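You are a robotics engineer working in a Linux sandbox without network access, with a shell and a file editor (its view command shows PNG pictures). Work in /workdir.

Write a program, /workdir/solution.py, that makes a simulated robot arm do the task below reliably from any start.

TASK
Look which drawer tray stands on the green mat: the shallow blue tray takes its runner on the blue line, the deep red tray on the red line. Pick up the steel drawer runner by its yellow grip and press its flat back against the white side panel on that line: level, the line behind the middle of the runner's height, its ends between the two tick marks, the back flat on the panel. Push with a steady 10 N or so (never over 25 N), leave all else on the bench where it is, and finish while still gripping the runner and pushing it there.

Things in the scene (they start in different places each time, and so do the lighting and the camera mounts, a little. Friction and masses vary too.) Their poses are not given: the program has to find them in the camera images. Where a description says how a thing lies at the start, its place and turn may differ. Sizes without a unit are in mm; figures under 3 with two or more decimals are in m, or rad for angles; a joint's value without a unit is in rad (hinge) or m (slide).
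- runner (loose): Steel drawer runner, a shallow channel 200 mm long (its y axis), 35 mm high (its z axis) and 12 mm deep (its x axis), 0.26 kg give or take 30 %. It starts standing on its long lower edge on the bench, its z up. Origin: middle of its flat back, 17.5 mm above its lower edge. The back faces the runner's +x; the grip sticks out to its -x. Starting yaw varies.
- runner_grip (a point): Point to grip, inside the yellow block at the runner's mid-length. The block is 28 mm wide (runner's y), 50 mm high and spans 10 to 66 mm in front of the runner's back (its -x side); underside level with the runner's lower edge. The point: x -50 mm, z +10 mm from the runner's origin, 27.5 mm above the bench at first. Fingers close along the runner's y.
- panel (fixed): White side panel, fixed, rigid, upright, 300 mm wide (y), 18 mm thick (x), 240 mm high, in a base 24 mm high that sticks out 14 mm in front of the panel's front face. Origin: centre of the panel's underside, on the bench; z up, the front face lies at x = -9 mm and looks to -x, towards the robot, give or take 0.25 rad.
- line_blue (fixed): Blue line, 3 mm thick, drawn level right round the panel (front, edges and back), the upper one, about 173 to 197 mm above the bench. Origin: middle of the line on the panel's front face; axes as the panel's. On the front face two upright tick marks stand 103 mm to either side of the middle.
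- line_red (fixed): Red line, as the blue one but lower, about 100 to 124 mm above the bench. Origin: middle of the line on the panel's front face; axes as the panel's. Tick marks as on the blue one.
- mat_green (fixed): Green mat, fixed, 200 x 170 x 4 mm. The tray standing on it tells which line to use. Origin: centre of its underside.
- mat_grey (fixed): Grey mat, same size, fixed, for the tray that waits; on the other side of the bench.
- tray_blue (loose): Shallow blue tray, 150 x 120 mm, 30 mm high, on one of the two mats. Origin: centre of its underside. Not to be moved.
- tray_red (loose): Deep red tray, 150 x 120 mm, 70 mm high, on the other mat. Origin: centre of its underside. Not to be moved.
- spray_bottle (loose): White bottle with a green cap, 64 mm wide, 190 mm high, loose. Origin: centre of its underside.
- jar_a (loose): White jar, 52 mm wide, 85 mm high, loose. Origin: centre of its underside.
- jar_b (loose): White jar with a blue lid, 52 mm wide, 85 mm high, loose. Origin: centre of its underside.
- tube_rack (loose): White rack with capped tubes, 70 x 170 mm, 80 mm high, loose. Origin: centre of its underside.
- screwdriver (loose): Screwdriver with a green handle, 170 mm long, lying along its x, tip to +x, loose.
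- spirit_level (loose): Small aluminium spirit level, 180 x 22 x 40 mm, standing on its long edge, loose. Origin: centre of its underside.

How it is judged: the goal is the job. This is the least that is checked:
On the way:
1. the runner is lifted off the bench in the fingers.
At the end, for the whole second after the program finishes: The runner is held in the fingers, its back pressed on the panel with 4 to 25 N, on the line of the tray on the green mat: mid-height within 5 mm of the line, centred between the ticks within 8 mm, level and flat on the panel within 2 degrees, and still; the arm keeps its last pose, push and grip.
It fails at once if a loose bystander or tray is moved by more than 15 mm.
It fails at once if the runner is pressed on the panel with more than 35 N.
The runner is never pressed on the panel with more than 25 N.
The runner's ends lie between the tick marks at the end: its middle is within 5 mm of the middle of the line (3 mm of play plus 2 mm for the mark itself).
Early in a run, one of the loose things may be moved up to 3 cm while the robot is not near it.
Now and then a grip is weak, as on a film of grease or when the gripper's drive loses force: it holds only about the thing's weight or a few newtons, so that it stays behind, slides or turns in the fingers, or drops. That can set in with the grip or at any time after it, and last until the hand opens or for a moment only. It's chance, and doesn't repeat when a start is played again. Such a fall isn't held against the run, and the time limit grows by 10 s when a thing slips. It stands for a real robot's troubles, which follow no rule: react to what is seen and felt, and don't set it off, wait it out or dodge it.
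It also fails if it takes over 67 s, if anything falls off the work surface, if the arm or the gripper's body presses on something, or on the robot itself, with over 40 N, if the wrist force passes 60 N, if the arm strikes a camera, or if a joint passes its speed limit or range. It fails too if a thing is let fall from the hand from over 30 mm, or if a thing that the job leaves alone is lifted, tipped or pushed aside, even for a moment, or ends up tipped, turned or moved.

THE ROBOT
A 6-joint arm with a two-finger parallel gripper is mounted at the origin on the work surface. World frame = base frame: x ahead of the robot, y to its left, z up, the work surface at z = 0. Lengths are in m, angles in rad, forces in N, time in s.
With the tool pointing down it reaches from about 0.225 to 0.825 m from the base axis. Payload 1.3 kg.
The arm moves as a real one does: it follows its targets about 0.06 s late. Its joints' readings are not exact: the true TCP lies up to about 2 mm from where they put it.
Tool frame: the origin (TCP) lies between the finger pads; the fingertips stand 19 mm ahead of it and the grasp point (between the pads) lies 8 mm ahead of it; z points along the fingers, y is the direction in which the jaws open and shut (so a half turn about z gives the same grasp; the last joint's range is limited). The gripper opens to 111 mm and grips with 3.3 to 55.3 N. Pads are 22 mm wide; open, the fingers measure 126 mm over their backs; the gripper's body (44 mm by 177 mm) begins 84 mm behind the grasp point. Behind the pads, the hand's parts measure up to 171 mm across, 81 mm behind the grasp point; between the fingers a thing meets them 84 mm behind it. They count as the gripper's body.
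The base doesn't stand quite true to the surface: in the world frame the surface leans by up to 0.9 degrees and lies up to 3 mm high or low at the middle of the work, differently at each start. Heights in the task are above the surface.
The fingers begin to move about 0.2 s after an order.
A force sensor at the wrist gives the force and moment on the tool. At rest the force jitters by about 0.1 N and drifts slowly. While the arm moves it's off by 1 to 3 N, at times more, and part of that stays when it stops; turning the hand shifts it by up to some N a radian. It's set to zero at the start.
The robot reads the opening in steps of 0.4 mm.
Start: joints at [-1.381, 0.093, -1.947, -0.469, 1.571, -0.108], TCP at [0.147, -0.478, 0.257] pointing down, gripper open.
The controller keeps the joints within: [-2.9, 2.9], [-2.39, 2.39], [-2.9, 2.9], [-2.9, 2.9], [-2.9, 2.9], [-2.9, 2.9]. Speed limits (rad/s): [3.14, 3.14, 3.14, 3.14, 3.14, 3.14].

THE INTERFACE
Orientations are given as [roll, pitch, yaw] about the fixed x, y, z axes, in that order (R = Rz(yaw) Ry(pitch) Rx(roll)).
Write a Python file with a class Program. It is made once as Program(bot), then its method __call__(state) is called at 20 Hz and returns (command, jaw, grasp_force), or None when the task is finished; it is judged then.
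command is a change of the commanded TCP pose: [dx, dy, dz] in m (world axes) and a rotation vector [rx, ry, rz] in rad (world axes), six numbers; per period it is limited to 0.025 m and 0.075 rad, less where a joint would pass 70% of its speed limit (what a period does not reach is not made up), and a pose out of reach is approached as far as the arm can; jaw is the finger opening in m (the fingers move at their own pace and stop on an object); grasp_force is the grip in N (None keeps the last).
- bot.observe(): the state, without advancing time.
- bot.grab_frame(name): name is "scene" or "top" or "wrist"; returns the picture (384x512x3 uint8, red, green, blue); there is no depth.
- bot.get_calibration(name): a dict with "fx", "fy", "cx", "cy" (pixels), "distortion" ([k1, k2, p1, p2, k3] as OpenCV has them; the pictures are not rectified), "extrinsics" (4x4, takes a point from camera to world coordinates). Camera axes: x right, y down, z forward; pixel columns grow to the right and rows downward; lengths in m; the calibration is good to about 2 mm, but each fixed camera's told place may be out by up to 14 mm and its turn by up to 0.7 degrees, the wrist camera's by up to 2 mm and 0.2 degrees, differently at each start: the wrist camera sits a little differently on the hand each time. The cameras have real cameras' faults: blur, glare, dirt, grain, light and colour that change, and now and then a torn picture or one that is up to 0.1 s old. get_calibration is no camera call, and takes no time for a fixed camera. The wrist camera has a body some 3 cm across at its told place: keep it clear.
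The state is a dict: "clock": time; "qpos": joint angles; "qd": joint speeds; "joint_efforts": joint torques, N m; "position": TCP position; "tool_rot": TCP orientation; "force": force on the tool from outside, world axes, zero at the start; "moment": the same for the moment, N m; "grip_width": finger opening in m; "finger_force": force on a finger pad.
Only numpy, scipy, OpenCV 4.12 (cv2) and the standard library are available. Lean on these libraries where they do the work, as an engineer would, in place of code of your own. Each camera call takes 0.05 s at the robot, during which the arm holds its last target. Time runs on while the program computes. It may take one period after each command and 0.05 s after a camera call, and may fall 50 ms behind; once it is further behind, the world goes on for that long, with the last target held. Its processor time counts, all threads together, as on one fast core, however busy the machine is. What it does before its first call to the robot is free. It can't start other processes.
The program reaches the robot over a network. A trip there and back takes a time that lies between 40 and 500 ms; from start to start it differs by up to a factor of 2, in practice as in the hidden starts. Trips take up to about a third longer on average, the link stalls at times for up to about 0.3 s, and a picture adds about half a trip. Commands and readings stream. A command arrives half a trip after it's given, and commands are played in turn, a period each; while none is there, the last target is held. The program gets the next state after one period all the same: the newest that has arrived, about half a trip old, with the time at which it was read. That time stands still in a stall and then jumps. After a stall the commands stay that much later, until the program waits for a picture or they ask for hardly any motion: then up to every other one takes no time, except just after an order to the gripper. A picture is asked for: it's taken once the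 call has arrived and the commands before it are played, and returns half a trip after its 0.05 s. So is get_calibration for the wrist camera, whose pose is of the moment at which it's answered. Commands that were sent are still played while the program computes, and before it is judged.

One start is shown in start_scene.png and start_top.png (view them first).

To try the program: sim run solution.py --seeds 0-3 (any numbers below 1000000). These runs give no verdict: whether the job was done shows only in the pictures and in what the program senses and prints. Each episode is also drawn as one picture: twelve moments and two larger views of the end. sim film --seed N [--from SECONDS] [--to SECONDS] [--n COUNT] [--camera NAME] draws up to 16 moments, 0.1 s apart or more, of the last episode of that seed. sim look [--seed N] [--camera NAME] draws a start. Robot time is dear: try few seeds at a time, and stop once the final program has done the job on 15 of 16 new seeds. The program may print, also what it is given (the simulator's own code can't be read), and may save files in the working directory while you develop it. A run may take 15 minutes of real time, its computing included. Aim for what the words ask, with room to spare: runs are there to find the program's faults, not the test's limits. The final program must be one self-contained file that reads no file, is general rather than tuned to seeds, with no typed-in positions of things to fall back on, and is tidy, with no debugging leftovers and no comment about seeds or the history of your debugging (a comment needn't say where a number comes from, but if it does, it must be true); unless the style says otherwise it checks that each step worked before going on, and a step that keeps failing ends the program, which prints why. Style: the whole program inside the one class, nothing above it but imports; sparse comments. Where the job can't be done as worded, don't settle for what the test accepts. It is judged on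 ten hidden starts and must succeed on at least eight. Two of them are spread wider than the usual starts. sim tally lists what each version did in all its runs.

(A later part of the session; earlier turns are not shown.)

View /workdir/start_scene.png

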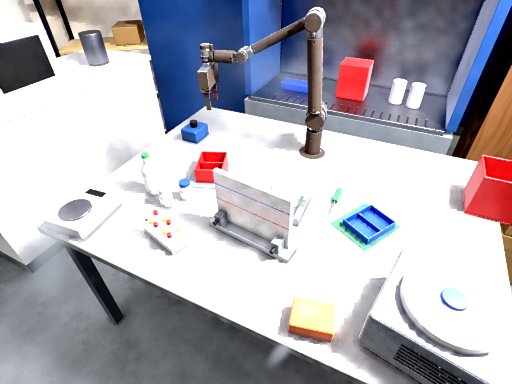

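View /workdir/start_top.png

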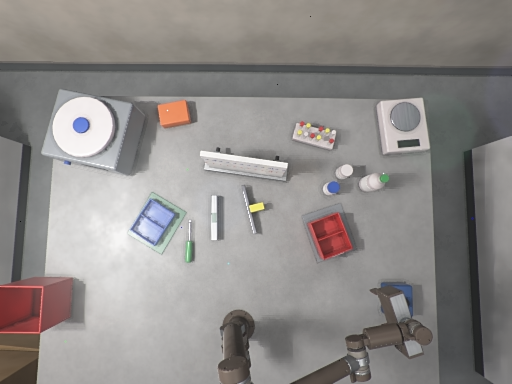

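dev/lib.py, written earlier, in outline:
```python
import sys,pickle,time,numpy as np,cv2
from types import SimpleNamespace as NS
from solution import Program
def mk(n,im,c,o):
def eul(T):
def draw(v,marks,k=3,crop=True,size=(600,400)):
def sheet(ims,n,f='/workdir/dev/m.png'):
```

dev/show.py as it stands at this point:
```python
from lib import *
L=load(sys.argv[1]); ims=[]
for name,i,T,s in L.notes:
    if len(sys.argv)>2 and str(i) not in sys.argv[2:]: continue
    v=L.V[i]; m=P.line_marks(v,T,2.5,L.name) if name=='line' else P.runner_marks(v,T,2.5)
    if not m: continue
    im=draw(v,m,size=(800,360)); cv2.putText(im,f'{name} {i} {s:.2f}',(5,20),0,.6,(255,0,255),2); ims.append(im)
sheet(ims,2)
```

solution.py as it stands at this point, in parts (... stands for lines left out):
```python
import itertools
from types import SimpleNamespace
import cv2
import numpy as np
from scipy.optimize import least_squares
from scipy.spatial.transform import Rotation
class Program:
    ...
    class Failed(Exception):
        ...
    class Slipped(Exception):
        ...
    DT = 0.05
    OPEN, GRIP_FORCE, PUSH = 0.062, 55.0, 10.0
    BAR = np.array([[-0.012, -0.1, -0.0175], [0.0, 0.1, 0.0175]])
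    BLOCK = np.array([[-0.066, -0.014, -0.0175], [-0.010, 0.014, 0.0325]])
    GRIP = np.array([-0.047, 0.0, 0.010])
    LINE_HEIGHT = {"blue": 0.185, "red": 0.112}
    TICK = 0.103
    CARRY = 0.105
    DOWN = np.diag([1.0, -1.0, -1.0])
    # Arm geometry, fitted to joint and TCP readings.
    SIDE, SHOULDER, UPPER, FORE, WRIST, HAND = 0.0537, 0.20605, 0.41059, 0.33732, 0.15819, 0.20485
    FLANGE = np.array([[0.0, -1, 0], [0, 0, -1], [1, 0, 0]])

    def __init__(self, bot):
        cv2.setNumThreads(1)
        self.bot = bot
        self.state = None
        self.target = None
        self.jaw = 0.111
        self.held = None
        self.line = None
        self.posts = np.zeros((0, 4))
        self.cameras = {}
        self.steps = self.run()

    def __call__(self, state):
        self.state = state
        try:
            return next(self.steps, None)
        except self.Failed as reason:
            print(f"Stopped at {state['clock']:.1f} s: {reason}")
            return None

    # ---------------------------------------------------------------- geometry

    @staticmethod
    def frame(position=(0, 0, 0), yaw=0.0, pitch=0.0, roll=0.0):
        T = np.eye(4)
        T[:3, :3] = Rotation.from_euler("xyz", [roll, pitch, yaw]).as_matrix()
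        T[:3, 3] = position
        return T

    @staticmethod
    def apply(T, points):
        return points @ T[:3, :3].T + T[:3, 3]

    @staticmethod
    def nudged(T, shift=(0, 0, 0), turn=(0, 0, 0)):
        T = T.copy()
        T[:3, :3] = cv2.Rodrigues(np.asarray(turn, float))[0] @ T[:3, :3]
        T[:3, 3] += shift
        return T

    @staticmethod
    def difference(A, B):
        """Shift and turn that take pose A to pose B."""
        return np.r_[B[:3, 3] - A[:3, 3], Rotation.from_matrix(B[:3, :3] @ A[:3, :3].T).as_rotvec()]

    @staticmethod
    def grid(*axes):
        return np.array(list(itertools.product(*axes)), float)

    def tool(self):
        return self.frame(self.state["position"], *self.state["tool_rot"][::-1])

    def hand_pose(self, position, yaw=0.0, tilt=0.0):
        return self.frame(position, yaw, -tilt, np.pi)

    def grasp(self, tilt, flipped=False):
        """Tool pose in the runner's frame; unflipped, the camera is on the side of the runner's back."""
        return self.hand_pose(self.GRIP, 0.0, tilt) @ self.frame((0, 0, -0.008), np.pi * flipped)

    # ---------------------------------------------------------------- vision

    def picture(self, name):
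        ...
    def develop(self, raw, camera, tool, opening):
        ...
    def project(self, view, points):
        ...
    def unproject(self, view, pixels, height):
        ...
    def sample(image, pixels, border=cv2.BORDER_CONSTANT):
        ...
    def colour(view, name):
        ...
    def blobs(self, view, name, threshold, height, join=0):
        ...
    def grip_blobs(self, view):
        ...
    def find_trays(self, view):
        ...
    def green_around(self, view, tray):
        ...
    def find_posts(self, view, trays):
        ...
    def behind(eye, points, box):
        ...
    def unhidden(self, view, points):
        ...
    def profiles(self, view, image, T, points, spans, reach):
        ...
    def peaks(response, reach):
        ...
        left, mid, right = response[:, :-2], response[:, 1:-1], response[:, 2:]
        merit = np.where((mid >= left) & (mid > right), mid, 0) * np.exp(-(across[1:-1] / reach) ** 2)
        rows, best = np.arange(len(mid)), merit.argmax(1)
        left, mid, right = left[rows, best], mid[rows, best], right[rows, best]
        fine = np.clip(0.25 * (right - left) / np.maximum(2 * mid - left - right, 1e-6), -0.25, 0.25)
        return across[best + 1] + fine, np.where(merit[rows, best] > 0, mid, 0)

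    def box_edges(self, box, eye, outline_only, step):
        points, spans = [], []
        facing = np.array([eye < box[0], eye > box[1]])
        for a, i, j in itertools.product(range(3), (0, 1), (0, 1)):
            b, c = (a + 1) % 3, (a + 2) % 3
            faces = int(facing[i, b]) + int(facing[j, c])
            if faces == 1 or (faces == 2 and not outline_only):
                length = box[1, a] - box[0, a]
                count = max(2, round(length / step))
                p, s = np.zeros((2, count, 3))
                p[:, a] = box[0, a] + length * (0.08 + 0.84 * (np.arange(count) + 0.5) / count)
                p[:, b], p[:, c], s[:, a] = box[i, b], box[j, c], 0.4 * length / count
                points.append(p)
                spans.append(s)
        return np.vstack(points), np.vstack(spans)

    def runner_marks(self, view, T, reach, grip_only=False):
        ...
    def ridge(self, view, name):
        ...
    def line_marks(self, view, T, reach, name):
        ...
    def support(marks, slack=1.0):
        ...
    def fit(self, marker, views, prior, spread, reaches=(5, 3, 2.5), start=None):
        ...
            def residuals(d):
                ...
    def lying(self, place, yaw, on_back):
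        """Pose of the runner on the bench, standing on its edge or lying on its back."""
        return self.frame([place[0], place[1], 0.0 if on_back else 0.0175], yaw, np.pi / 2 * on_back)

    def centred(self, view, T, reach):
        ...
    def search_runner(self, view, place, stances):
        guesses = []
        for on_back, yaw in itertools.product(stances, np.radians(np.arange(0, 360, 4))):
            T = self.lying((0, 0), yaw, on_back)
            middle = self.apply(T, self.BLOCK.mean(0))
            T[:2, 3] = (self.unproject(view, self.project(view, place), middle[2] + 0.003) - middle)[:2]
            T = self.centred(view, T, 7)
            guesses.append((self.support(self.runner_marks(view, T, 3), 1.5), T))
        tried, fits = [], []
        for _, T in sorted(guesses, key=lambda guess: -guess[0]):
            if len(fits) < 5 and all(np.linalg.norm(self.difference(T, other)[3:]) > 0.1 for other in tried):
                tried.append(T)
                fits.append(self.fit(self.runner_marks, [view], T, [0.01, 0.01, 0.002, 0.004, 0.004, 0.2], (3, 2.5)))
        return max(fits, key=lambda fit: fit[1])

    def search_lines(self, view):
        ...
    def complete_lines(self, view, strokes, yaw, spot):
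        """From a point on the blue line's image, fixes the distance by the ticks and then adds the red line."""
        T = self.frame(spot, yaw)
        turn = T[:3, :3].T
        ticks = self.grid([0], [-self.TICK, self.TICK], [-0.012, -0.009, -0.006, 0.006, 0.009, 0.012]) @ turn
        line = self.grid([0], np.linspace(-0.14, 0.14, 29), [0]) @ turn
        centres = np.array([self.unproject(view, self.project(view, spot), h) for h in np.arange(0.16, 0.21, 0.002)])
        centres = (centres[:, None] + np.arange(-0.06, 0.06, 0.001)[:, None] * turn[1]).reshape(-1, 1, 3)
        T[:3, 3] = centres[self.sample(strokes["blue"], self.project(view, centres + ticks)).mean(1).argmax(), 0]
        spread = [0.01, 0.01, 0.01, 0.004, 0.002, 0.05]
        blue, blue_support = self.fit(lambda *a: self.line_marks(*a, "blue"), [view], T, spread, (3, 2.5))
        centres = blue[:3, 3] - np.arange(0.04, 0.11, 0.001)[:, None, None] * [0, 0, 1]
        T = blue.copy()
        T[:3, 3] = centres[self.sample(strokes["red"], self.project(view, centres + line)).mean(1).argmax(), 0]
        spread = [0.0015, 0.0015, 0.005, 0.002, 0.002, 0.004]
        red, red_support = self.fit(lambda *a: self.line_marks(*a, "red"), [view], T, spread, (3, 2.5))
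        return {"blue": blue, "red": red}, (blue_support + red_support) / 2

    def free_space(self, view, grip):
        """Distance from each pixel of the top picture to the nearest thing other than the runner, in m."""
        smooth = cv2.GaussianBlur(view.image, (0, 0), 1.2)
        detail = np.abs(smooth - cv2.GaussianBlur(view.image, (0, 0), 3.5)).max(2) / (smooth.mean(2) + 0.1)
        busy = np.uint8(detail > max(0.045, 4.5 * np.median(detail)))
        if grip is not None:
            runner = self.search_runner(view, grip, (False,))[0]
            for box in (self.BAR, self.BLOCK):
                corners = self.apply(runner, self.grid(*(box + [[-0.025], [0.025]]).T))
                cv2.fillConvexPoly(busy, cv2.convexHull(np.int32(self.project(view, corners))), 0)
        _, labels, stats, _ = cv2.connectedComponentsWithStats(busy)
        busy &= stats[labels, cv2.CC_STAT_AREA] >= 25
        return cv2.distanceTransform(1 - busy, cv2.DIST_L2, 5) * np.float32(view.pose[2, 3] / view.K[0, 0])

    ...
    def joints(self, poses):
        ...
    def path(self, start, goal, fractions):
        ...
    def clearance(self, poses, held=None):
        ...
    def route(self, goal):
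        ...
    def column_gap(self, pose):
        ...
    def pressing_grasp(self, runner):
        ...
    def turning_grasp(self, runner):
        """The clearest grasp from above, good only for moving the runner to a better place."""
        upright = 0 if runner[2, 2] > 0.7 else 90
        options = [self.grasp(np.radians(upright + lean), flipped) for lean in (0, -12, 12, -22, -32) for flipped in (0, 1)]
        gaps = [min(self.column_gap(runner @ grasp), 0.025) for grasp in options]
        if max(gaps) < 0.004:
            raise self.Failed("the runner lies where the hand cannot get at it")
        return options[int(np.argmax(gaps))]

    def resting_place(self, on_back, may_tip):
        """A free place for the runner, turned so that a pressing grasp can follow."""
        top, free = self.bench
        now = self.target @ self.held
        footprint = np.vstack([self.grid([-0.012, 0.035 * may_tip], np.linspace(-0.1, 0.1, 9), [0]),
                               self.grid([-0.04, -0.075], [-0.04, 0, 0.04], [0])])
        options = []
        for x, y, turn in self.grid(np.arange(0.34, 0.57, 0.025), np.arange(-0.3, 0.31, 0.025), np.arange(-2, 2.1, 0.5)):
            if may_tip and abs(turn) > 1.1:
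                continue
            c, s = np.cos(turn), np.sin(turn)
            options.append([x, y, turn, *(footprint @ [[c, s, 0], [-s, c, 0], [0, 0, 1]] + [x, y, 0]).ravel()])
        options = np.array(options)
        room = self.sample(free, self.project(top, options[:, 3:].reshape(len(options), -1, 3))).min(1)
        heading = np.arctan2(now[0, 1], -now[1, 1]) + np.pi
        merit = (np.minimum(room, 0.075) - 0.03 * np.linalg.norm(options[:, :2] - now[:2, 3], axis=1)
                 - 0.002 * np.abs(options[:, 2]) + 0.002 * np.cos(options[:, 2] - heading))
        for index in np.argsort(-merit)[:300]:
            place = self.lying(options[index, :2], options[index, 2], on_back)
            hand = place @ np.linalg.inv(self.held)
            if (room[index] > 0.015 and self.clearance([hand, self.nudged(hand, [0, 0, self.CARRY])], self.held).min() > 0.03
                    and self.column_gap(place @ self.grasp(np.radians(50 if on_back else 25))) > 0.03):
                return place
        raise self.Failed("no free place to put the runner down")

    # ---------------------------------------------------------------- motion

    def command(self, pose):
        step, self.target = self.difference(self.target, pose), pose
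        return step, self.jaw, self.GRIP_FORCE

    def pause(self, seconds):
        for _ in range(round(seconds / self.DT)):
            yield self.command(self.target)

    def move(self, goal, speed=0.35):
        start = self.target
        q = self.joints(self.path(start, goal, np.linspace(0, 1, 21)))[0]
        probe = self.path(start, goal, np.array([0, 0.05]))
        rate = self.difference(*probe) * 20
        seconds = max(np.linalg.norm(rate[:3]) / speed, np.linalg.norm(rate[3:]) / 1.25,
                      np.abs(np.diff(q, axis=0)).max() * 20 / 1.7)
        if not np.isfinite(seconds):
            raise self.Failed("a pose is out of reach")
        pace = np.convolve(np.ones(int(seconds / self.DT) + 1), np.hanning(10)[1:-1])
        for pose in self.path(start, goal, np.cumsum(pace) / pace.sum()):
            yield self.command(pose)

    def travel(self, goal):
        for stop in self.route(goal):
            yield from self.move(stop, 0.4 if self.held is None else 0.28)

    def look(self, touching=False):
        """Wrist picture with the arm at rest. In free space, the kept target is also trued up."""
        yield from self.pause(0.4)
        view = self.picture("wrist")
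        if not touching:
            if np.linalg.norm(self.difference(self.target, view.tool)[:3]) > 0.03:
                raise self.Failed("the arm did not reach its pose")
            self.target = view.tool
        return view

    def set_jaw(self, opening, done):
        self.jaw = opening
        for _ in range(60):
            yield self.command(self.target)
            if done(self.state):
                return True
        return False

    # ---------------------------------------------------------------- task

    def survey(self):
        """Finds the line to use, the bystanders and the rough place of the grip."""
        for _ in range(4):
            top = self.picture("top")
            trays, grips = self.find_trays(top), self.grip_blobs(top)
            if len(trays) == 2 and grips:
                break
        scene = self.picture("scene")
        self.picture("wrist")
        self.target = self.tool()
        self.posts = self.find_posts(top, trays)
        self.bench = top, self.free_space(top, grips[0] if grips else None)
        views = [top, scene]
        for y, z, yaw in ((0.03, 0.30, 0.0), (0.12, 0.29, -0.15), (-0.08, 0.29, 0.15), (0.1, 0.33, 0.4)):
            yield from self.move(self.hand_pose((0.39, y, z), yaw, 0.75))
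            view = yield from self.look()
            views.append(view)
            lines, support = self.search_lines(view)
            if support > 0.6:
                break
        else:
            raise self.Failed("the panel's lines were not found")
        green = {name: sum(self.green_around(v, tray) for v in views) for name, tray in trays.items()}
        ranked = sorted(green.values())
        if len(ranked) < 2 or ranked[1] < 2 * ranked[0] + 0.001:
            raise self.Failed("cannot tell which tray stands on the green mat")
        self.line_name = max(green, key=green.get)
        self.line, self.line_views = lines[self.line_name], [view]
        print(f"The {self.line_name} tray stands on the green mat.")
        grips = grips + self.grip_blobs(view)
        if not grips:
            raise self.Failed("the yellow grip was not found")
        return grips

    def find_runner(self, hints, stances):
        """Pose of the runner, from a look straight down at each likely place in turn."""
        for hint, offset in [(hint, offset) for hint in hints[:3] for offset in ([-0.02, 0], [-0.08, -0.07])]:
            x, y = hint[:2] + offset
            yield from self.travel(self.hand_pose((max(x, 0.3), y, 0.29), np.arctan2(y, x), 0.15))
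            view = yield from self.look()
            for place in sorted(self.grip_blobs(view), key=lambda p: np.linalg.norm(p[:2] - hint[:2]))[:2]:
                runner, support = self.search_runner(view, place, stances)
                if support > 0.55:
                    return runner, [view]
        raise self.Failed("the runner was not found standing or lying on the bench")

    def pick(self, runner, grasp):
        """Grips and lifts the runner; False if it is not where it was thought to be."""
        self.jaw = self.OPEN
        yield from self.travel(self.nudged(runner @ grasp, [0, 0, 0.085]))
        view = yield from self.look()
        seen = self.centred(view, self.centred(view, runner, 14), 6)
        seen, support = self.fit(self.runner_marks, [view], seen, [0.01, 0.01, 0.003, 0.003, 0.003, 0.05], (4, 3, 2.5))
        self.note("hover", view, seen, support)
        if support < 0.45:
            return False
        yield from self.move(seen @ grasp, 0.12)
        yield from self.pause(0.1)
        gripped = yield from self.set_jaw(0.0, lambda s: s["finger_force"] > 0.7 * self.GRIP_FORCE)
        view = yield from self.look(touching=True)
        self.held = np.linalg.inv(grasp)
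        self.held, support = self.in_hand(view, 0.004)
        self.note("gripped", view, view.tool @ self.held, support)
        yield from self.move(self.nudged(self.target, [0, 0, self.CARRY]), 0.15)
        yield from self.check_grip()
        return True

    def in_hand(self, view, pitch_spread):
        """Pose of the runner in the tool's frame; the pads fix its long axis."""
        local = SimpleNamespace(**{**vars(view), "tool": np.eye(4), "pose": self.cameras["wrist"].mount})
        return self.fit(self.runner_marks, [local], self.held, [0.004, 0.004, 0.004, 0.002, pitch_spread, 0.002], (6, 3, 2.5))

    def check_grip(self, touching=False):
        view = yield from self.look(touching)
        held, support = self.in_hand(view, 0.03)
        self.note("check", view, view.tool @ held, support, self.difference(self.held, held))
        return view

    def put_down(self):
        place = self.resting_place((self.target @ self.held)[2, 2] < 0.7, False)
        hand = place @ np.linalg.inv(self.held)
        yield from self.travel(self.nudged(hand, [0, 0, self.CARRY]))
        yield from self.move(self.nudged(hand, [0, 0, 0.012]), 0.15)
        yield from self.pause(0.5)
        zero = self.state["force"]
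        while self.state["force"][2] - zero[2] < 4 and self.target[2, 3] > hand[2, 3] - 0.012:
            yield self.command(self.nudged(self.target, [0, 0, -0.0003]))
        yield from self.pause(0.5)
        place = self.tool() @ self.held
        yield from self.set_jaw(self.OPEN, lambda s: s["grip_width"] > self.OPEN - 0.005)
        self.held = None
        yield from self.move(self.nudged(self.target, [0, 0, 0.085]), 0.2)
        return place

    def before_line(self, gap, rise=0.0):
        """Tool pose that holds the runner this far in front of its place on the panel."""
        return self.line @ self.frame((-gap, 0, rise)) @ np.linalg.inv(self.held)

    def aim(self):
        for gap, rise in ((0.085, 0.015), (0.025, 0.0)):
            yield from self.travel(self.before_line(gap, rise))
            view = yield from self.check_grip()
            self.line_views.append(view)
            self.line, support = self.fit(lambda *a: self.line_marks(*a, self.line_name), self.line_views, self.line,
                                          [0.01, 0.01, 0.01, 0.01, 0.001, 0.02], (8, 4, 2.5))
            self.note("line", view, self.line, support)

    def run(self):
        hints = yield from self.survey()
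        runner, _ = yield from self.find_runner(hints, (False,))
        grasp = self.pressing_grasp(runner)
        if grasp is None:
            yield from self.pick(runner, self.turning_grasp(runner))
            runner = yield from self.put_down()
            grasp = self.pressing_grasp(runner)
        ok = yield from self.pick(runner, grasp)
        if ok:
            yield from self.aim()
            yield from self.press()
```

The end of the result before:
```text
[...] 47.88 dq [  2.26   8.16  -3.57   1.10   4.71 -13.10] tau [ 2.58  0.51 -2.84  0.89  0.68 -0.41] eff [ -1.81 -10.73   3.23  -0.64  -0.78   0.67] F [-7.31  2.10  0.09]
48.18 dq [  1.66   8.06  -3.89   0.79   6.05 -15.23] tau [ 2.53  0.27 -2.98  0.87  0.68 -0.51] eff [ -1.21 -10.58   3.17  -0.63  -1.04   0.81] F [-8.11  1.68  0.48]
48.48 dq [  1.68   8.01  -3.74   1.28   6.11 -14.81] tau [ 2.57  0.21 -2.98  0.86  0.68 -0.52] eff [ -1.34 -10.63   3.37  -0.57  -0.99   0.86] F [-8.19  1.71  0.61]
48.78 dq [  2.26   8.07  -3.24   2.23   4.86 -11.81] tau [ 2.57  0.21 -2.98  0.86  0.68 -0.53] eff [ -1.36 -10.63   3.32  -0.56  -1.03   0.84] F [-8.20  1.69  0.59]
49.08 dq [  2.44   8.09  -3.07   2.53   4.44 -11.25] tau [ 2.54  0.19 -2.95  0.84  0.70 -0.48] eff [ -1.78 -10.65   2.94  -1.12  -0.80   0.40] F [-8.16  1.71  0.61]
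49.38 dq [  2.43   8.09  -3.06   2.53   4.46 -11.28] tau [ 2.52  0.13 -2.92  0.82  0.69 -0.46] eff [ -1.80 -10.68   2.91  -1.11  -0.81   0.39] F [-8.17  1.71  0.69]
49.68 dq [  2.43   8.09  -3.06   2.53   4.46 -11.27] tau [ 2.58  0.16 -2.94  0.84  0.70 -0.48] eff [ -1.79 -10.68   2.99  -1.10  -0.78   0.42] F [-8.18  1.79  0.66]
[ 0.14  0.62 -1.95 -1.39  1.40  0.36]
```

```bash
cd /workdir/dev; cat > t3.py <<'E'
from lib import *
L=load(0)
log,fr=pickle.load(open('/workdir/dev/p1.pkl','rb'))
print(L.V[3].K)
ims=[]
for v in [L.V[3],mk(*fr[5]),mk(*fr[6]),L.V[11],L.V[12]]:
    T,s=P.fit(lambda *a:P.line_marks(*a,'red'),[v],L.line,[.01,.01,.01,.0005,.001,.02],(8,4,2.5))
    print(v.pose[:3,3],eul(T),s)
    g=np.stack(np.meshgrid([0],np.arange(.17,-.17,-.00025),np.arange(.022,-.022,-.00025),indexing='ij'),-1)[0].transpose(1,0,2)
    px=P.project(v,P.apply(T,g)).astype(np.float32)
    im=cv2.remap(v.raw[:,:,::-1].copy(),px,None,cv2.INTER_CUBIC)
    for y in (.15,.103,-.103,-.15): x=int(round((.17-y)/.00025)); im[:20,x]=(0,200,0); im[-20:,x]=(0,200,0)
    ims.append(im)
sheet(ims,1)
E
python3 t3.py
```

View /workdir/dev/m.png

```text
[[215.68    0.    255.244]
 [  0.    230.688 190.476]
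 [  0.      0.      1.   ]]
[0.3384 0.0017 0.4652] [681.41  96.86 126.81  -0.6   -0.16 -15.41] 0.933199260425928
[0.3717 0.0163 0.4917] [682.06  96.08 125.45  -0.6   -0.16 -15.35] 0.9573004859585315
[ 0.3417 -0.0444  0.4673] [679.13  94.47 127.45  -0.6   -0.16 -15.42] 0.9447448571060628
[0.5465 0.1072 0.32  ] [684.65  96.09 121.52  -0.6   -0.16 -15.23] 0.9869124269407867
[0.6069 0.0918 0.3002] [685.66  94.26 120.87  -0.6   -0.16 -15.07] 0.7941034138796736
```

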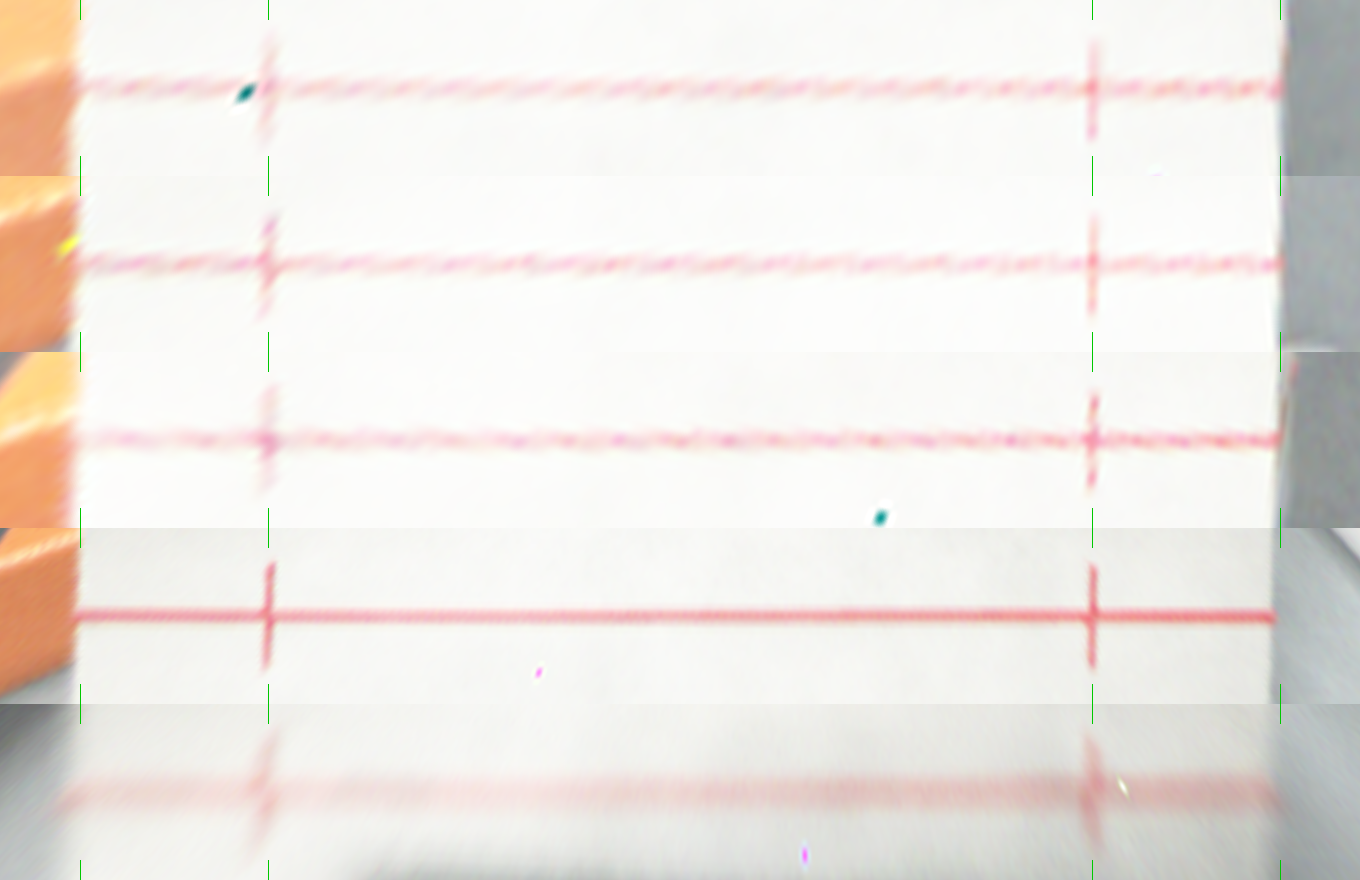

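```bash
cd /workdir/dev; cat > t4.py <<'E'
from lib import *
from scipy.optimize import least_squares
L=load(0)
log,fr=pickle.load(open('/workdir/dev/p1.pkl','rb'))
L0=P.search_lines(L.V[3])[0]
obs=[]
for v in [L.V[3],mk(*fr[5]),mk(*fr[6]),L.V[11],L.V[12]]:
    Ls=dict(L0)
    for it in range(3):
        for n in Ls: Ls[n],s=P.fit(lambda *a:P.line_marks(*a,n),[v],Ls[n],[.01,.01,.01,.0002,.0002,.02],(8,4,2.5))
        up=Ls['blue'][:3,3]-Ls['red'][:3,3]; up/=np.linalg.norm(up)
        for n in Ls: Ls[n]=P.nudged(Ls[n],turn=np.cross(Ls[n][:3,2],up))
    print(v.pose[:3,3],eul(Ls['red']),eul(Ls['blue']),s)
    for n in Ls:
        for m in P.line_marks(v,Ls[n],2.5,n): obs.append((v,n,m))
obs=[o for o in obs if o[0] is not L.V[12]]
def res(x,free):
    T=P.frame(x[:3],*x[3:6]); r=[x[7:]/free]
    for v,n,(pts,px,nr,off,w) in obs:
        K=v.K.copy(); K[0,0]*=1+x[7]; K[1,1]*=1+x[8]
        u=NS(K=K,pose=v.pose@P.nudged(np.eye(4),x[9:12],x[12:15]))
        r.append(w*(((P.project(u,P.apply(T,pts+[0,0,x[6]*(n=='blue')]))-px)*nr).sum(1)-off))
    return np.concatenate(r)
for f in (1e-6,0.1):
    free=np.r_[f,f,[.005]*3,[.01]*3]
    o=least_squares(res,np.r_[.685,.095,.12,-.26,0,0,.068,np.zeros(8)],args=(free,)); print(o.x,np.degrees(o.x[3:6]),o.fun.std())
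E
python3 t4.py
```

```text
[0.3384 0.0017 0.4652] [686.3   97.3  121.75   1.33   0.22 -13.72] [686.18  95.69 190.07   1.33   0.22 -13.66] 0.9403348949989091
[0.3717 0.0163 0.4917] [685.73  96.16 120.85   1.37   0.23 -13.89] [685.61  94.51 189.24   1.37   0.23 -13.83] 0.970079604700427
[ 0.3417 -0.0444  0.4673] [683.89  95.85 122.51   1.08   0.65 -14.17] [684.31  94.43 190.27   1.08   0.65 -14.2 ] 0.9507151047284385
[0.5465 0.1072 0.32  ] [684.72  94.93 121.1    0.84   0.42 -14.35] [684.95  93.84 189.09   0.84   0.42 -14.45] 0.9958792797208387
[0.6069 0.0918 0.3002] [685.16  91.73 120.47   1.76   0.34 -13.83] [685.04  89.6  188.85   1.76   0.32 -13.44] 0.8053722578564277
[ 0.6806  0.0952  0.1216 -0.2429  0.0086  0.0129  0.068   0.     -0.     -0.0001  0.0037 -0.0015 -0.0005  0.0048 -0.0041] [-13.9183   0.4914   0.739 ] 0.11406085309040742
[ 0.6811  0.0948  0.1215 -0.2429  0.011   0.0118  0.0679 -0.0012 -0.0048  0.0001  0.003  -0.0012 -0.0024  0.0057 -0.0044] [-13.9189   0.6317   0.6776] 0.10921800935602498
```

```bash
cd /workdir; python3 - <<'E'
s=open('solution.py').read()
def between(a,b,new):
    global s
    i=s.index(a); j=s.index(b,i) if b else len(s)
    s=s[:i]+new+s[j:]
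between('    def box_edges','    def ridge','''    def box_edges(self, box, eye, step):
        """Short segments along the box's edges that face the eye, and whether each is on its outline."""
        points, spans, outline = [], [], []
        facing = np.array([eye < box[0], eye > box[1]])
        for a, i, j in itertools.product(range(3), (0, 1), (0, 1)):
            b, c = (a + 1) % 3, (a + 2) % 3
            faces = int(facing[i, b]) + int(facing[j, c])
            if faces:
                length = box[1, a] - box[0, a]
                count = max(3, round(length / step))
                p, s = np.zeros((2, count, 3))
                p[:, a] = box[0, a] + length * (0.1 + 0.8 * (np.arange(count) + 0.5) / count)
                p[:, b], p[:, c], s[:, a] = box[i, b], box[j, c], 0.4 * length / count
                points.append(p)
                spans.append(s)
                outline += [faces == 1] * count
        return np.vstack(points), np.vstack(spans), np.array(outline)

    def runner_marks(self, view, T, reach, grip_only=False):
        """Edges of the grip and the bar found near pose T, as (points, pixels, normals, offsets, weights)."""
        eye = self.apply(np.linalg.inv(T), view.pose[:3, 3])
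        marks = []
        parts = [(self.BLOCK, self.BAR, view.yellow, 0.008, 0.1), (self.BAR, self.BLOCK, view.grey, 0.02, 0.06)]
        for box, other, image, step, full in parts[:1] if grip_only else parts:
            points, spans, outline = self.box_edges(box, eye, step)
            open_side = (spans[:, 2] > 0) & (points[:, 0] < 0)
            seen = (outline if box is self.BLOCK else ~open_side) & self.unhidden(view, self.apply(T, points))
            seen &= ~self.behind(eye, points, other + [[-0.001], [0.001]])
            if not seen.any():
                continue
            points, spans = points[seen], spans[seen]
            pixels, normals, values = self.profiles(view, image, T, points, spans, reach + 1)
            slope = values[:, 4:] - values[:, :-4]
            if box is self.BLOCK:
                inward = self.project(view, self.apply(T, box.mean(0))) - pixels
                slope = slope * np.sign((inward * normals).sum(1, keepdims=True))
            else:
                slope = np.abs(slope)
            offsets, heights = self.peaks(slope, reach)
            marks.append((points, pixels, normals, offsets, np.clip(heights / full - 0.25, 0, 1)))
        return marks

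''')
between('    @staticmethod\n    def support','    def lying','''    @staticmethod
    def support(marks, slack=1.0, parts=2):
        """How well the picture bears out all parts of the model, from 0 to 1."""
        shares = [np.mean(w * np.exp(-0.5 * (offsets / slack) ** 2)) for *_, offsets, w in marks]
        return float(np.prod(shares) ** (1 / parts)) if len(shares) == parts else 0.0

    def fit(self, marker, view, prior, spread, reaches):
        """Pose that best matches the marks, and its support; spread is the prior's, per shift and turn axis."""
        d = np.zeros(6)
        for reach in reaches:
            marks = marker(view, self.nudged(prior, d[:3], d[3:]), reach)
            if not marks:
                break
            points, pixels, normals, offsets, weights = map(np.concatenate, zip(*marks))

            def errors(d):
                pose = self.nudged(prior, d[:3], d[3:])
                return ((self.project(view, self.apply(pose, points)) - pixels) * normals).sum(1) - offsets

            trust = weights
            for _ in range(3):
                d = least_squares(lambda d: np.r_[d / spread, trust * errors(d)], d, method="lm", max_nfev=14).x
                trust = 1.5 * weights / np.sqrt(1 + (errors(d) / (0.3 * reach)) ** 2)
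        T = self.nudged(prior, d[:3], d[3:])
        return T, self.support(marker(view, T, 2.5))

''')
s=s.replace('self.fit(self.runner_marks, [view], T,','self.fit(self.runner_marks, view, T,')
s=s.replace('''        """Pose of the runner on the bench, standing on its edge or lying on its back."""
        return self.frame([place[0], place[1], 0.0 if on_back else 0.0175], yaw, np.pi / 2 * on_back)
''','''        """Pose of the runner on the bench, standing on its edge or lying on its back."""
        T = self.frame([place[0], place[1], 0.0 if on_back else 0.0175], yaw, np.pi / 2 * on_back)
        return self.nudged(T, turn=np.cross([0, 0, 1], self.up))
''')
between('        spread = [0.01, 0.01, 0.01, 0.004, 0.002, 0.05]','    def free_space','''        blue = self.fit_line(view, T, "blue", (3, 2.5))[0]
        centres = blue[:3, 3] - np.arange(0.04, 0.11, 0.001)[:, None, None] * [0, 0, 1]
        red = blue.copy()
        red[:3, 3] = centres[self.sample(strokes["red"], self.project(view, centres + line)).mean(1).argmax(), 0]
        return self.fit_lines(view, {"blue": blue, "red": red}, (3, 2.5))

    def fit_line(self, view, T, name, reaches):
        marker = lambda *arguments: self.line_marks(*arguments, name)
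        return self.fit(marker, view, T, [0.01, 0.01, 0.01, 0.0005, 0.0005, 0.03], reaches)

    def fit_lines(self, view, lines, reaches):
        """Refits both lines; the step from the red one's middle to the blue one's gives the panel's lean."""
        lines = {name: self.fit_line(view, T, name, reaches)[0] for name, T in lines.items()}
        up = lines["blue"][:3, 3] - lines["red"][:3, 3]
        lean = up[:2] / up[2]
        up = np.r_[lean * min(1, self.MOST_LEAN / (np.linalg.norm(lean) + 1e-9)), 1]
        fits = {name: self.fit_line(view, self.nudged(T, turn=np.cross(T[:3, 2], up)), name, (2.5,))
                for name, T in lines.items()}
        return {name: fit[0] for name, fit in fits.items()}, min(fit[1] for fit in fits.values())

''')
s=s.replace("    CARRY = 0.105\n","    CARRY = 0.105\n    MOST_LEAN = np.radians(1.0)\n")
s=s.replace("        self.line = None\n","        self.line = None\n        self.up = np.array([0.0, 0.0, 1.0])\n")
s=s.replace("for lean in (0, -12, 12, -22, -32)","for lean in (0, -12, 12, -24, 24, -33, 33)")
s=s.replace('''                    and self.column_gap(place @ self.grasp(np.radians(50 if on_back else 25))) > 0.03):
''','''                    and all(self.column_gap(self.lying(options[index, :2], options[index, 2], back)
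                                            @ self.grasp(np.radians(50 if back else 25))) > 0.025
                            for back in ((False, True) if may_tip else (on_back,)))):
''')
between('    def command(self','','''    def command(self, pose):
        step, self.target = self.difference(self.target, pose), pose
        return step, self.jaw, self.GRIP_FORCE

    def pause(self, seconds):
        for _ in range(round(seconds / self.DT)):
            yield self.command(self.target)

    def move(self, goal, speed):
        start = self.target
        poses = self.path(start, goal, np.linspace(0, 1, 21))
        rate = self.difference(poses[0], poses[1]) * 20
        seconds = max(np.linalg.norm(rate[:3]) / speed, np.linalg.norm(rate[3:]) / 1.3,
                      np.abs(np.diff(self.joints(poses)[0], axis=0)).max() * 20 / 1.8)
        if not np.isfinite(seconds):
            raise self.Failed("a pose is out of reach")
        # The ramp lasts two periods of the arm's sway, so that it hardly excites it.
        pace = np.convolve(np.ones(int(seconds / self.DT) + 1), np.hanning(15)[1:-1])
        for pose in self.path(start, goal, np.cumsum(pace) / pace.sum()):
            yield self.command(pose)

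    def travel(self, goal):
        for stop in self.route(goal):
            yield from self.move(stop, 0.45 if self.held is None else 0.3)

    def settle(self, still=0.0005):
        """Waits until the readings show the arm at rest near its target; returns the mean force meanwhile."""
        recent = []
        for _ in range(50):
            yield self.command(self.target)
            if not recent or self.state["clock"] > recent[-1]["clock"]:
                recent = recent[-3:] + [self.state]
            places = np.array([state["position"] for state in recent])
            there = np.linalg.norm(places[-1] - self.target[:3, 3]) < 0.012
            if len(recent) == 4 and there and np.ptp(places, axis=0).max() < still:
                break
        if not there:
            raise self.Failed("the arm did not reach its pose")
        return np.mean([state["force"] for state in recent], axis=0)

    def look(self, still=0.0008):
        yield from self.pause(0.1)
        yield from self.settle(still)
        return self.picture("wrist")

    def feel(self, direction, reach, force, lead):
        """Creeps until the force is met, never far ahead of the readings; returns the force zero, or None if it is not met."""
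        zero = yield from self.settle(0.0003)
        start, clock, met = self.target[:3, 3], None, 0
        while met < 2:
            if (self.target[:3, 3] - start) @ direction > reach:
                return None
            step = 0.0
            if self.state["clock"] != clock:
                clock = self.state["clock"]
                met = met + 1 if (zero - self.state["force"]) @ direction > force else 0
                ahead = (self.target[:3, 3] - self.state["position"]) @ direction
                step = 0.0 if met else np.clip((lead - ahead) / 2, 0.0001, lead / 4)
            yield self.command(self.nudged(self.target, direction * step))
        return zero

    def set_jaw(self, opening):
        """Orders the fingers and waits until they have arrived or stopped on something."""
        self.jaw = opening
        for _ in range(40):
            yield self.command(self.target)
            if abs(self.state["grip_width"] - opening) < 0.005 or (opening == 0 and self.gripping()):
                break

    def gripping(self):
        return 0.024 < self.state["grip_width"] < 0.032 and self.state["finger_force"] > 0.5 * self.GRIP_FORCE

    # ---------------------------------------------------------------- task

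    def survey(self):
        """Finds the line to use and the bystanders; returns the places where the grip may be."""
        for _ in range(4):
            top = self.picture("top")
            trays, grips = self.find_trays(top), self.grip_blobs(top)
            if len(trays) == 2 and grips:
                break
        views = [top, self.picture("scene")]
        self.target = self.tool()
        self.posts = self.find_posts(top, trays)
        self.bench = top, self.free_space(top, grips[0] if grips else None)
        for y, z, yaw in ((0.03, 0.30, 0.0), (0.14, 0.29, -0.15), (-0.08, 0.29, 0.15), (0.1, 0.33, 0.4)):
            yield from self.move(self.hand_pose((0.39, y, z), yaw, 0.75), 0.45)
            views.append((yield from self.look()))
            self.lines, support = self.search_lines(views[-1])
            self.note("lines", views[-1], self.lines["red"], support)
            # The arm sags at the start, so only now do the readings tell the controller's target.
            yield from self.settle(0.00015)
            self.target = self.tool()
            if support > 0.5:
                break
        else:
            raise self.Failed("the panel's lines were not found")
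        for view in views[1:]:
            trays = {**self.find_trays(view), **trays}
        green = {name: sum(self.green_around(view, tray) for view in views) for name, tray in trays.items()}
        ranked = sorted(green.values())
        if len(ranked) < 2 or ranked[1] < 2 * ranked[0] + 0.001:
            raise self.Failed("cannot tell which tray stands on the green mat")
        self.line_name = max(green, key=green.get)
        self.line = self.lines[self.line_name]
        self.up = self.line[:3, 2]
        print(f"The {self.line_name} tray stands on the green mat.", green)
        return grips[:1] + self.grip_blobs(views[-1])[:1] + grips[1:2]

    def find_runner(self, hints, stances):
        """Pose of the runner, from a look down at each likely place in turn."""
        for offset, hint in itertools.product(([-0.02, 0], [-0.09, -0.07]), hints):
            x, y = hint[:2] + offset
            yield from self.travel(self.hand_pose((max(x, 0.3), y, 0.29), np.arctan2(y, x), 0.15))
            view = yield from self.look()
            for place in sorted(self.grip_blobs(view), key=lambda p: np.linalg.norm(p[:2] - hint[:2]))[:2]:
                runner, support = self.search_runner(view, place, stances)
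                self.note("find", view, runner, support)
                if support > 0.55:
                    return runner
        raise self.Failed("the runner was not found standing or lying on the bench")

    def pick(self, runner, grasp):
        """Grips and lifts the runner; False if it is not where it was thought to be."""
        self.jaw = self.OPEN
        yield from self.travel(self.nudged(runner @ grasp, [0, 0, 0.085]))
        view = yield from self.look()
        seen = self.centred(view, self.centred(view, runner, 14), 6)
        seen, support = self.fit(self.runner_marks, view, seen, [0.01, 0.01, 0.003, 0.001, 0.001, 0.05], (5, 3, 2.5))
        self.note("hover", view, seen, support)
        if support < 0.4:
            return False
        if np.linalg.norm(self.difference(runner, seen)[:2]) > 0.008:
            yield from self.move(self.nudged(seen @ grasp, [0, 0, 0.07]), 0.15)
        yield from self.move(seen @ grasp, 0.15)
        yield from self.set_jaw(0.0)
        self.held, self.last_held = np.linalg.inv(grasp), seen[:3, 3]
        view = yield from self.look()
        self.gripped_at = view.tool
        self.first_seen = self.in_hand(view)[0]
        self.note("gripped", view, view.tool @ self.first_seen, self.in_hand(view)[1], self.difference(self.held, self.first_seen))
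        if not self.gripping():
            raise self.Slipped("the grip did not take")
        yield from self.move(self.nudged(self.target, [0, 0, self.CARRY]), 0.2)
        return True

    def in_hand(self, view):
        """Pose of the runner in the tool's frame, whose y axis the pads give it, and the picture's support."""
        local = SimpleNamespace(**{**vars(view), "tool": np.eye(4), "pose": self.cameras["wrist"].mount})
        held, _ = self.fit(self.runner_marks, local, self.held, [0.004, 0.002, 0.004, 0.002, 0.02, 0.002], (7, 4, 2.5))
        return held, self.support(self.runner_marks(local, held, 3, grip_only=True), 1.5, 1)

    def check_grip(self, still=0.0008):
        """Returns a wrist picture and the runner's pose in the hand, unless it has slipped."""
        for _ in range(2):
            view = yield from self.look(still)
            if not self.gripping():
                raise self.Slipped("the grip is lost or weak")
            held, support = self.in_hand(view)
            slip = self.difference(self.first_seen, held)
            self.note("check", view, view.tool @ held, support, slip)
            if support > 0.4 and np.linalg.norm(slip[:3]) < 0.004 and abs(slip[4]) < np.radians(3):
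                return view, held
        raise self.Slipped("the runner has shifted in the fingers")

    def put_down(self, slipped):
        """Sets the runner on a free part of the bench by feel; returns where it should be."""
        place = self.resting_place((self.target @ self.held)[2, 2] < 0.7, slipped)
        hand = place @ np.linalg.inv(self.held)
        yield from self.travel(self.nudged(hand, [0, 0, self.CARRY]))
        if not slipped:
            yield from self.check_grip()
        height = 0.045 if slipped else 0.009
        yield from self.move(self.nudged(hand, [0, 0, height]), 0.2)
        yield from self.feel(np.array([0.0, 0, -1]), height + 0.008, 3.5, 0.004)
        place = self.lying(self.apply(self.tool(), self.held[:3, 3]), self.heading(place), place[2, 2] < 0.7)
        yield from self.release()
        return place

    @staticmethod
    def heading(T):
        return np.arctan2(-T[0, 1], T[1, 1])

    def release(self):
        yield from self.set_jaw(self.OPEN)
        self.held = None
        yield from self.move(self.nudged(self.target, [0, 0, max(0.12 - self.target[2, 3], 0)]), 0.25)

    def before_line(self, gap, rise=0.0):
        """Tool pose that holds the runner this far in front of its place on the panel."""
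        return self.line @ self.frame((-gap, 0, rise)) @ np.linalg.inv(self.held)

    def aim(self):
        """Measures the line and the runner in the same close pictures, so that the camera's errors cancel."""
        rise = self.lines["blue"][2, 3] - 0.025 - self.line[2, 3]
        lines, helds = [], []
        for gap, extra in ((0.085, 0.0), (0.07, -0.01), (0.095, 0.015), (0.06, 0.01)):
            yield from self.travel(self.before_line(gap, rise + extra))
            view, held = yield from self.check_grip(0.0004)
            found, support = self.fit_lines(view, self.lines, (9, 4, 2.5))
            self.note("lines", view, found["red"], support)
            helds.append(held)
            if support > 0.55:
                self.lines = found
                lines.append(found[self.line_name])
            if len(lines) > 1 and np.linalg.norm(self.difference(*lines[-2:])[:3]) < 0.002:
                break
        else:
            raise self.Failed("the line could not be measured from close by")
        self.line = self.midway(*lines[-2:])
        self.up = self.line[:3, 2]
        self.held = self.midway(*helds[-2:])
        up = self.gripped_at[:3, :3].T @ self.up
        axis = self.held[:3, 2] if abs(self.held[:3, 2] @ up) > 0.7 else -self.held[:3, 0]
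        print("pitch by bench minus by sight", np.degrees(np.cross(axis, up)[1]))

    def midway(self, A, B):
        d = self.difference(A, B) / 2
        return self.nudged(A, d[:3], d[3:])

    def push(self, zero):
        """Brings the push to its set value and holds until it is steady there."""
        normal, steady, clock = self.line[:3, 0], 0, None
        for _ in range(140):
            step = 0.0
            if self.state["clock"] != clock:
                clock = self.state["clock"]
                error = self.PUSH - (zero - self.state["force"]) @ normal
                steady = steady + 1 if abs(error) < 1.2 else 0
                step = 0.0 if abs(error) < 0.7 else np.clip(3e-5 * error, -0.0004, 0.00015)
            if steady >= 8:
                return
            if self.misplacement()[0] > 0.005:
                raise self.Slipped("the runner gives way in the fingers")
            yield self.command(self.nudged(self.target, normal * step))
        raise self.Slipped("the push does not hold")

    def misplacement(self, held=None):
        """The runner's shift and turn from its place on the line, in the panel's axes."""
        runner = self.tool() @ (self.held if held is None else held)
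        return self.difference(np.eye(4), np.linalg.inv(self.line) @ runner)

    def press(self):
        """Presses the runner on; where the arm yields too much under the push, backs off and aims off for it."""
        bias = np.zeros(6)
        for _ in range(3):
            aimed = self.line @ self.nudged(np.eye(4), bias[:3] - [0.005, 0, 0], bias[3:]) @ np.linalg.inv(self.held)
            yield from self.move(aimed, 0.12)
            zero = yield from self.feel(self.line[:3, 0], 0.012, 2.0, 0.0016)
            if zero is None:
                raise self.Slipped("no push builds up at the panel")
            yield from self.push(zero)
            _, held = yield from self.check_grip()
            error = self.misplacement()
            force = (zero - self.state["force"]) @ self.line[:3, 0]
            print("press", error[:3] * 1000, np.degrees(error[3:]), force, self.misplacement(held)[:3] * 1000, np.degrees(self.misplacement(held)[3:]))
            if np.abs(error[1:3]).max() < 0.0025 and np.abs(error[3:]).max() < np.radians(1.0) and abs(force - self.PUSH) < 3:
                return
            bias[1:] -= error[1:]
        raise self.Failed("the runner does not settle on the line")

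    def recover(self):
        """Gets the runner out of the hand after a slip; returns where to look for it."""
        gap = -self.misplacement()[0]
        if gap < 0.04 and abs(self.misplacement()[1]) < 0.02 and self.target[2, 3] > 0.08:
            yield from self.move(self.nudged(self.target, self.line[:3, 0] * (gap - 0.06)), 0.15)
        if self.state["grip_width"] > 0.015 and self.target[2, 3] > 0.07:
            place = yield from self.put_down(True)
            return [self.last_held, place[:3, 3]]
        yield from self.release()
        return [self.last_held, self.last_held - [0.1, 0, 0]]

    def run(self):
        hints = yield from self.survey()
        runner, stances = None, (False,)
        for _ in range(6):
            try:
                if runner is None:
                    runner = yield from self.find_runner(hints, stances)
                hints, stances = [runner[:3, 3]], (False, True)
                grasp = self.pressing_grasp(runner)
                lifted = yield from self.pick(runner, self.turning_grasp(runner) if grasp is None else grasp)
                runner = None
                if lifted and grasp is None:
                    runner = yield from self.put_down(False)
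                elif lifted:
                    yield from self.aim()
                    yield from self.press()
                    print(f"The runner is pressed on the {self.line_name} line.")
                    return
            except self.Slipped as reason:
                print(f"At {self.state['clock']:.1f} s {reason}; gripping anew.")
                runner, hints = None, (yield from self.recover())
        raise self.Failed("the runner could not be gripped for good")
''')
s=s.replace('''        self.state = state
        try:''','''        self.state = state
        if self.held is not None and state["grip_width"] > 0.015:
            self.last_held = self.apply(self.tool(), self.held[:3, 3])
        try:''')
open('solution.py','w').write(s)
E
cd dev; sed -i "s/m=P.line_marks(v,T,2.5,L.name) if name=='line'/m=P.line_marks(v,T,2.5,'red') if name=='lines'/" show.py
cat > t5.py <<'E'
from lib import *
L=load(0); P.held=L.held
for i in range(9,14):
    t=time.time(); h,s=P.in_hand(L.V[i]); d=P.difference(L.held,h); print(i,d[:3]*1000,np.degrees(d[3:]),s,time.time()-t)
for n,i,T,s in L.notes:
    if n=='hover': T,s=P.fit(P.runner_marks,L.V[i],T,[0.01, 0.01, 0.003, 0.001, 0.001, 0.05], (5, 3, 2.5)); print(eul(T),s)
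t=time.time(); l,s=P.search_lines(L.V[3]); print(eul(l['red']),s,time.time()-t)
t=time.time(); l,s=P.fit_lines(L.V[11],l,(9,4,2.5)); print(eul(l['red']),s,time.time()-t)
t=time.time(); T,s=P.search_runner(L.V[4],P.grip_blobs(L.V[4])[0],(0,1)); print(eul(T),s,time.time()-t)
E
python3 t5.py
```

```text
9 [ 0.4292 -0.1204 -0.646 ] [ 0.0642  0.7103 -0.0309] 0.8577115438918382 0.019620418548583984
10 [-0.0218  0.1235  0.1128] [ 0.0914 -0.0248 -0.0786] 0.9083517330642119 0.015189170837402344
11 [0.4627 0.0753 0.1165] [0.057  1.0636 0.0758] 0.9115846341539935 0.015596866607666016
12 [-0.3733 -0.0262  3.128 ] [ 0.0038  0.4946 -0.015 ] 0.8249050924668532 0.014763355255126953
13 [1.0272 0.0279 0.9022] [0.0333 1.025  0.0121] 0.6683001443720243 0.016896963119506836
[ 542.84 -207.12   11.64    0.09   -0.11  161.32] 0.6577124494381169
[ 509.57 -199.12   15.93    0.43   -0.54    1.25] 0.8770264164390842
[685.31  97.13 122.79   0.96  -0.28 -14.1 ] 0.9430290654227483 0.3753643035888672
[684.72  94.77 121.     0.91   0.41 -14.22] 0.9927158512083051 0.053048133850097656
[ 545.21 -206.75   17.11    0.08   -0.05  161.7 ] 0.8194522135429072 0.3209991455078125
```

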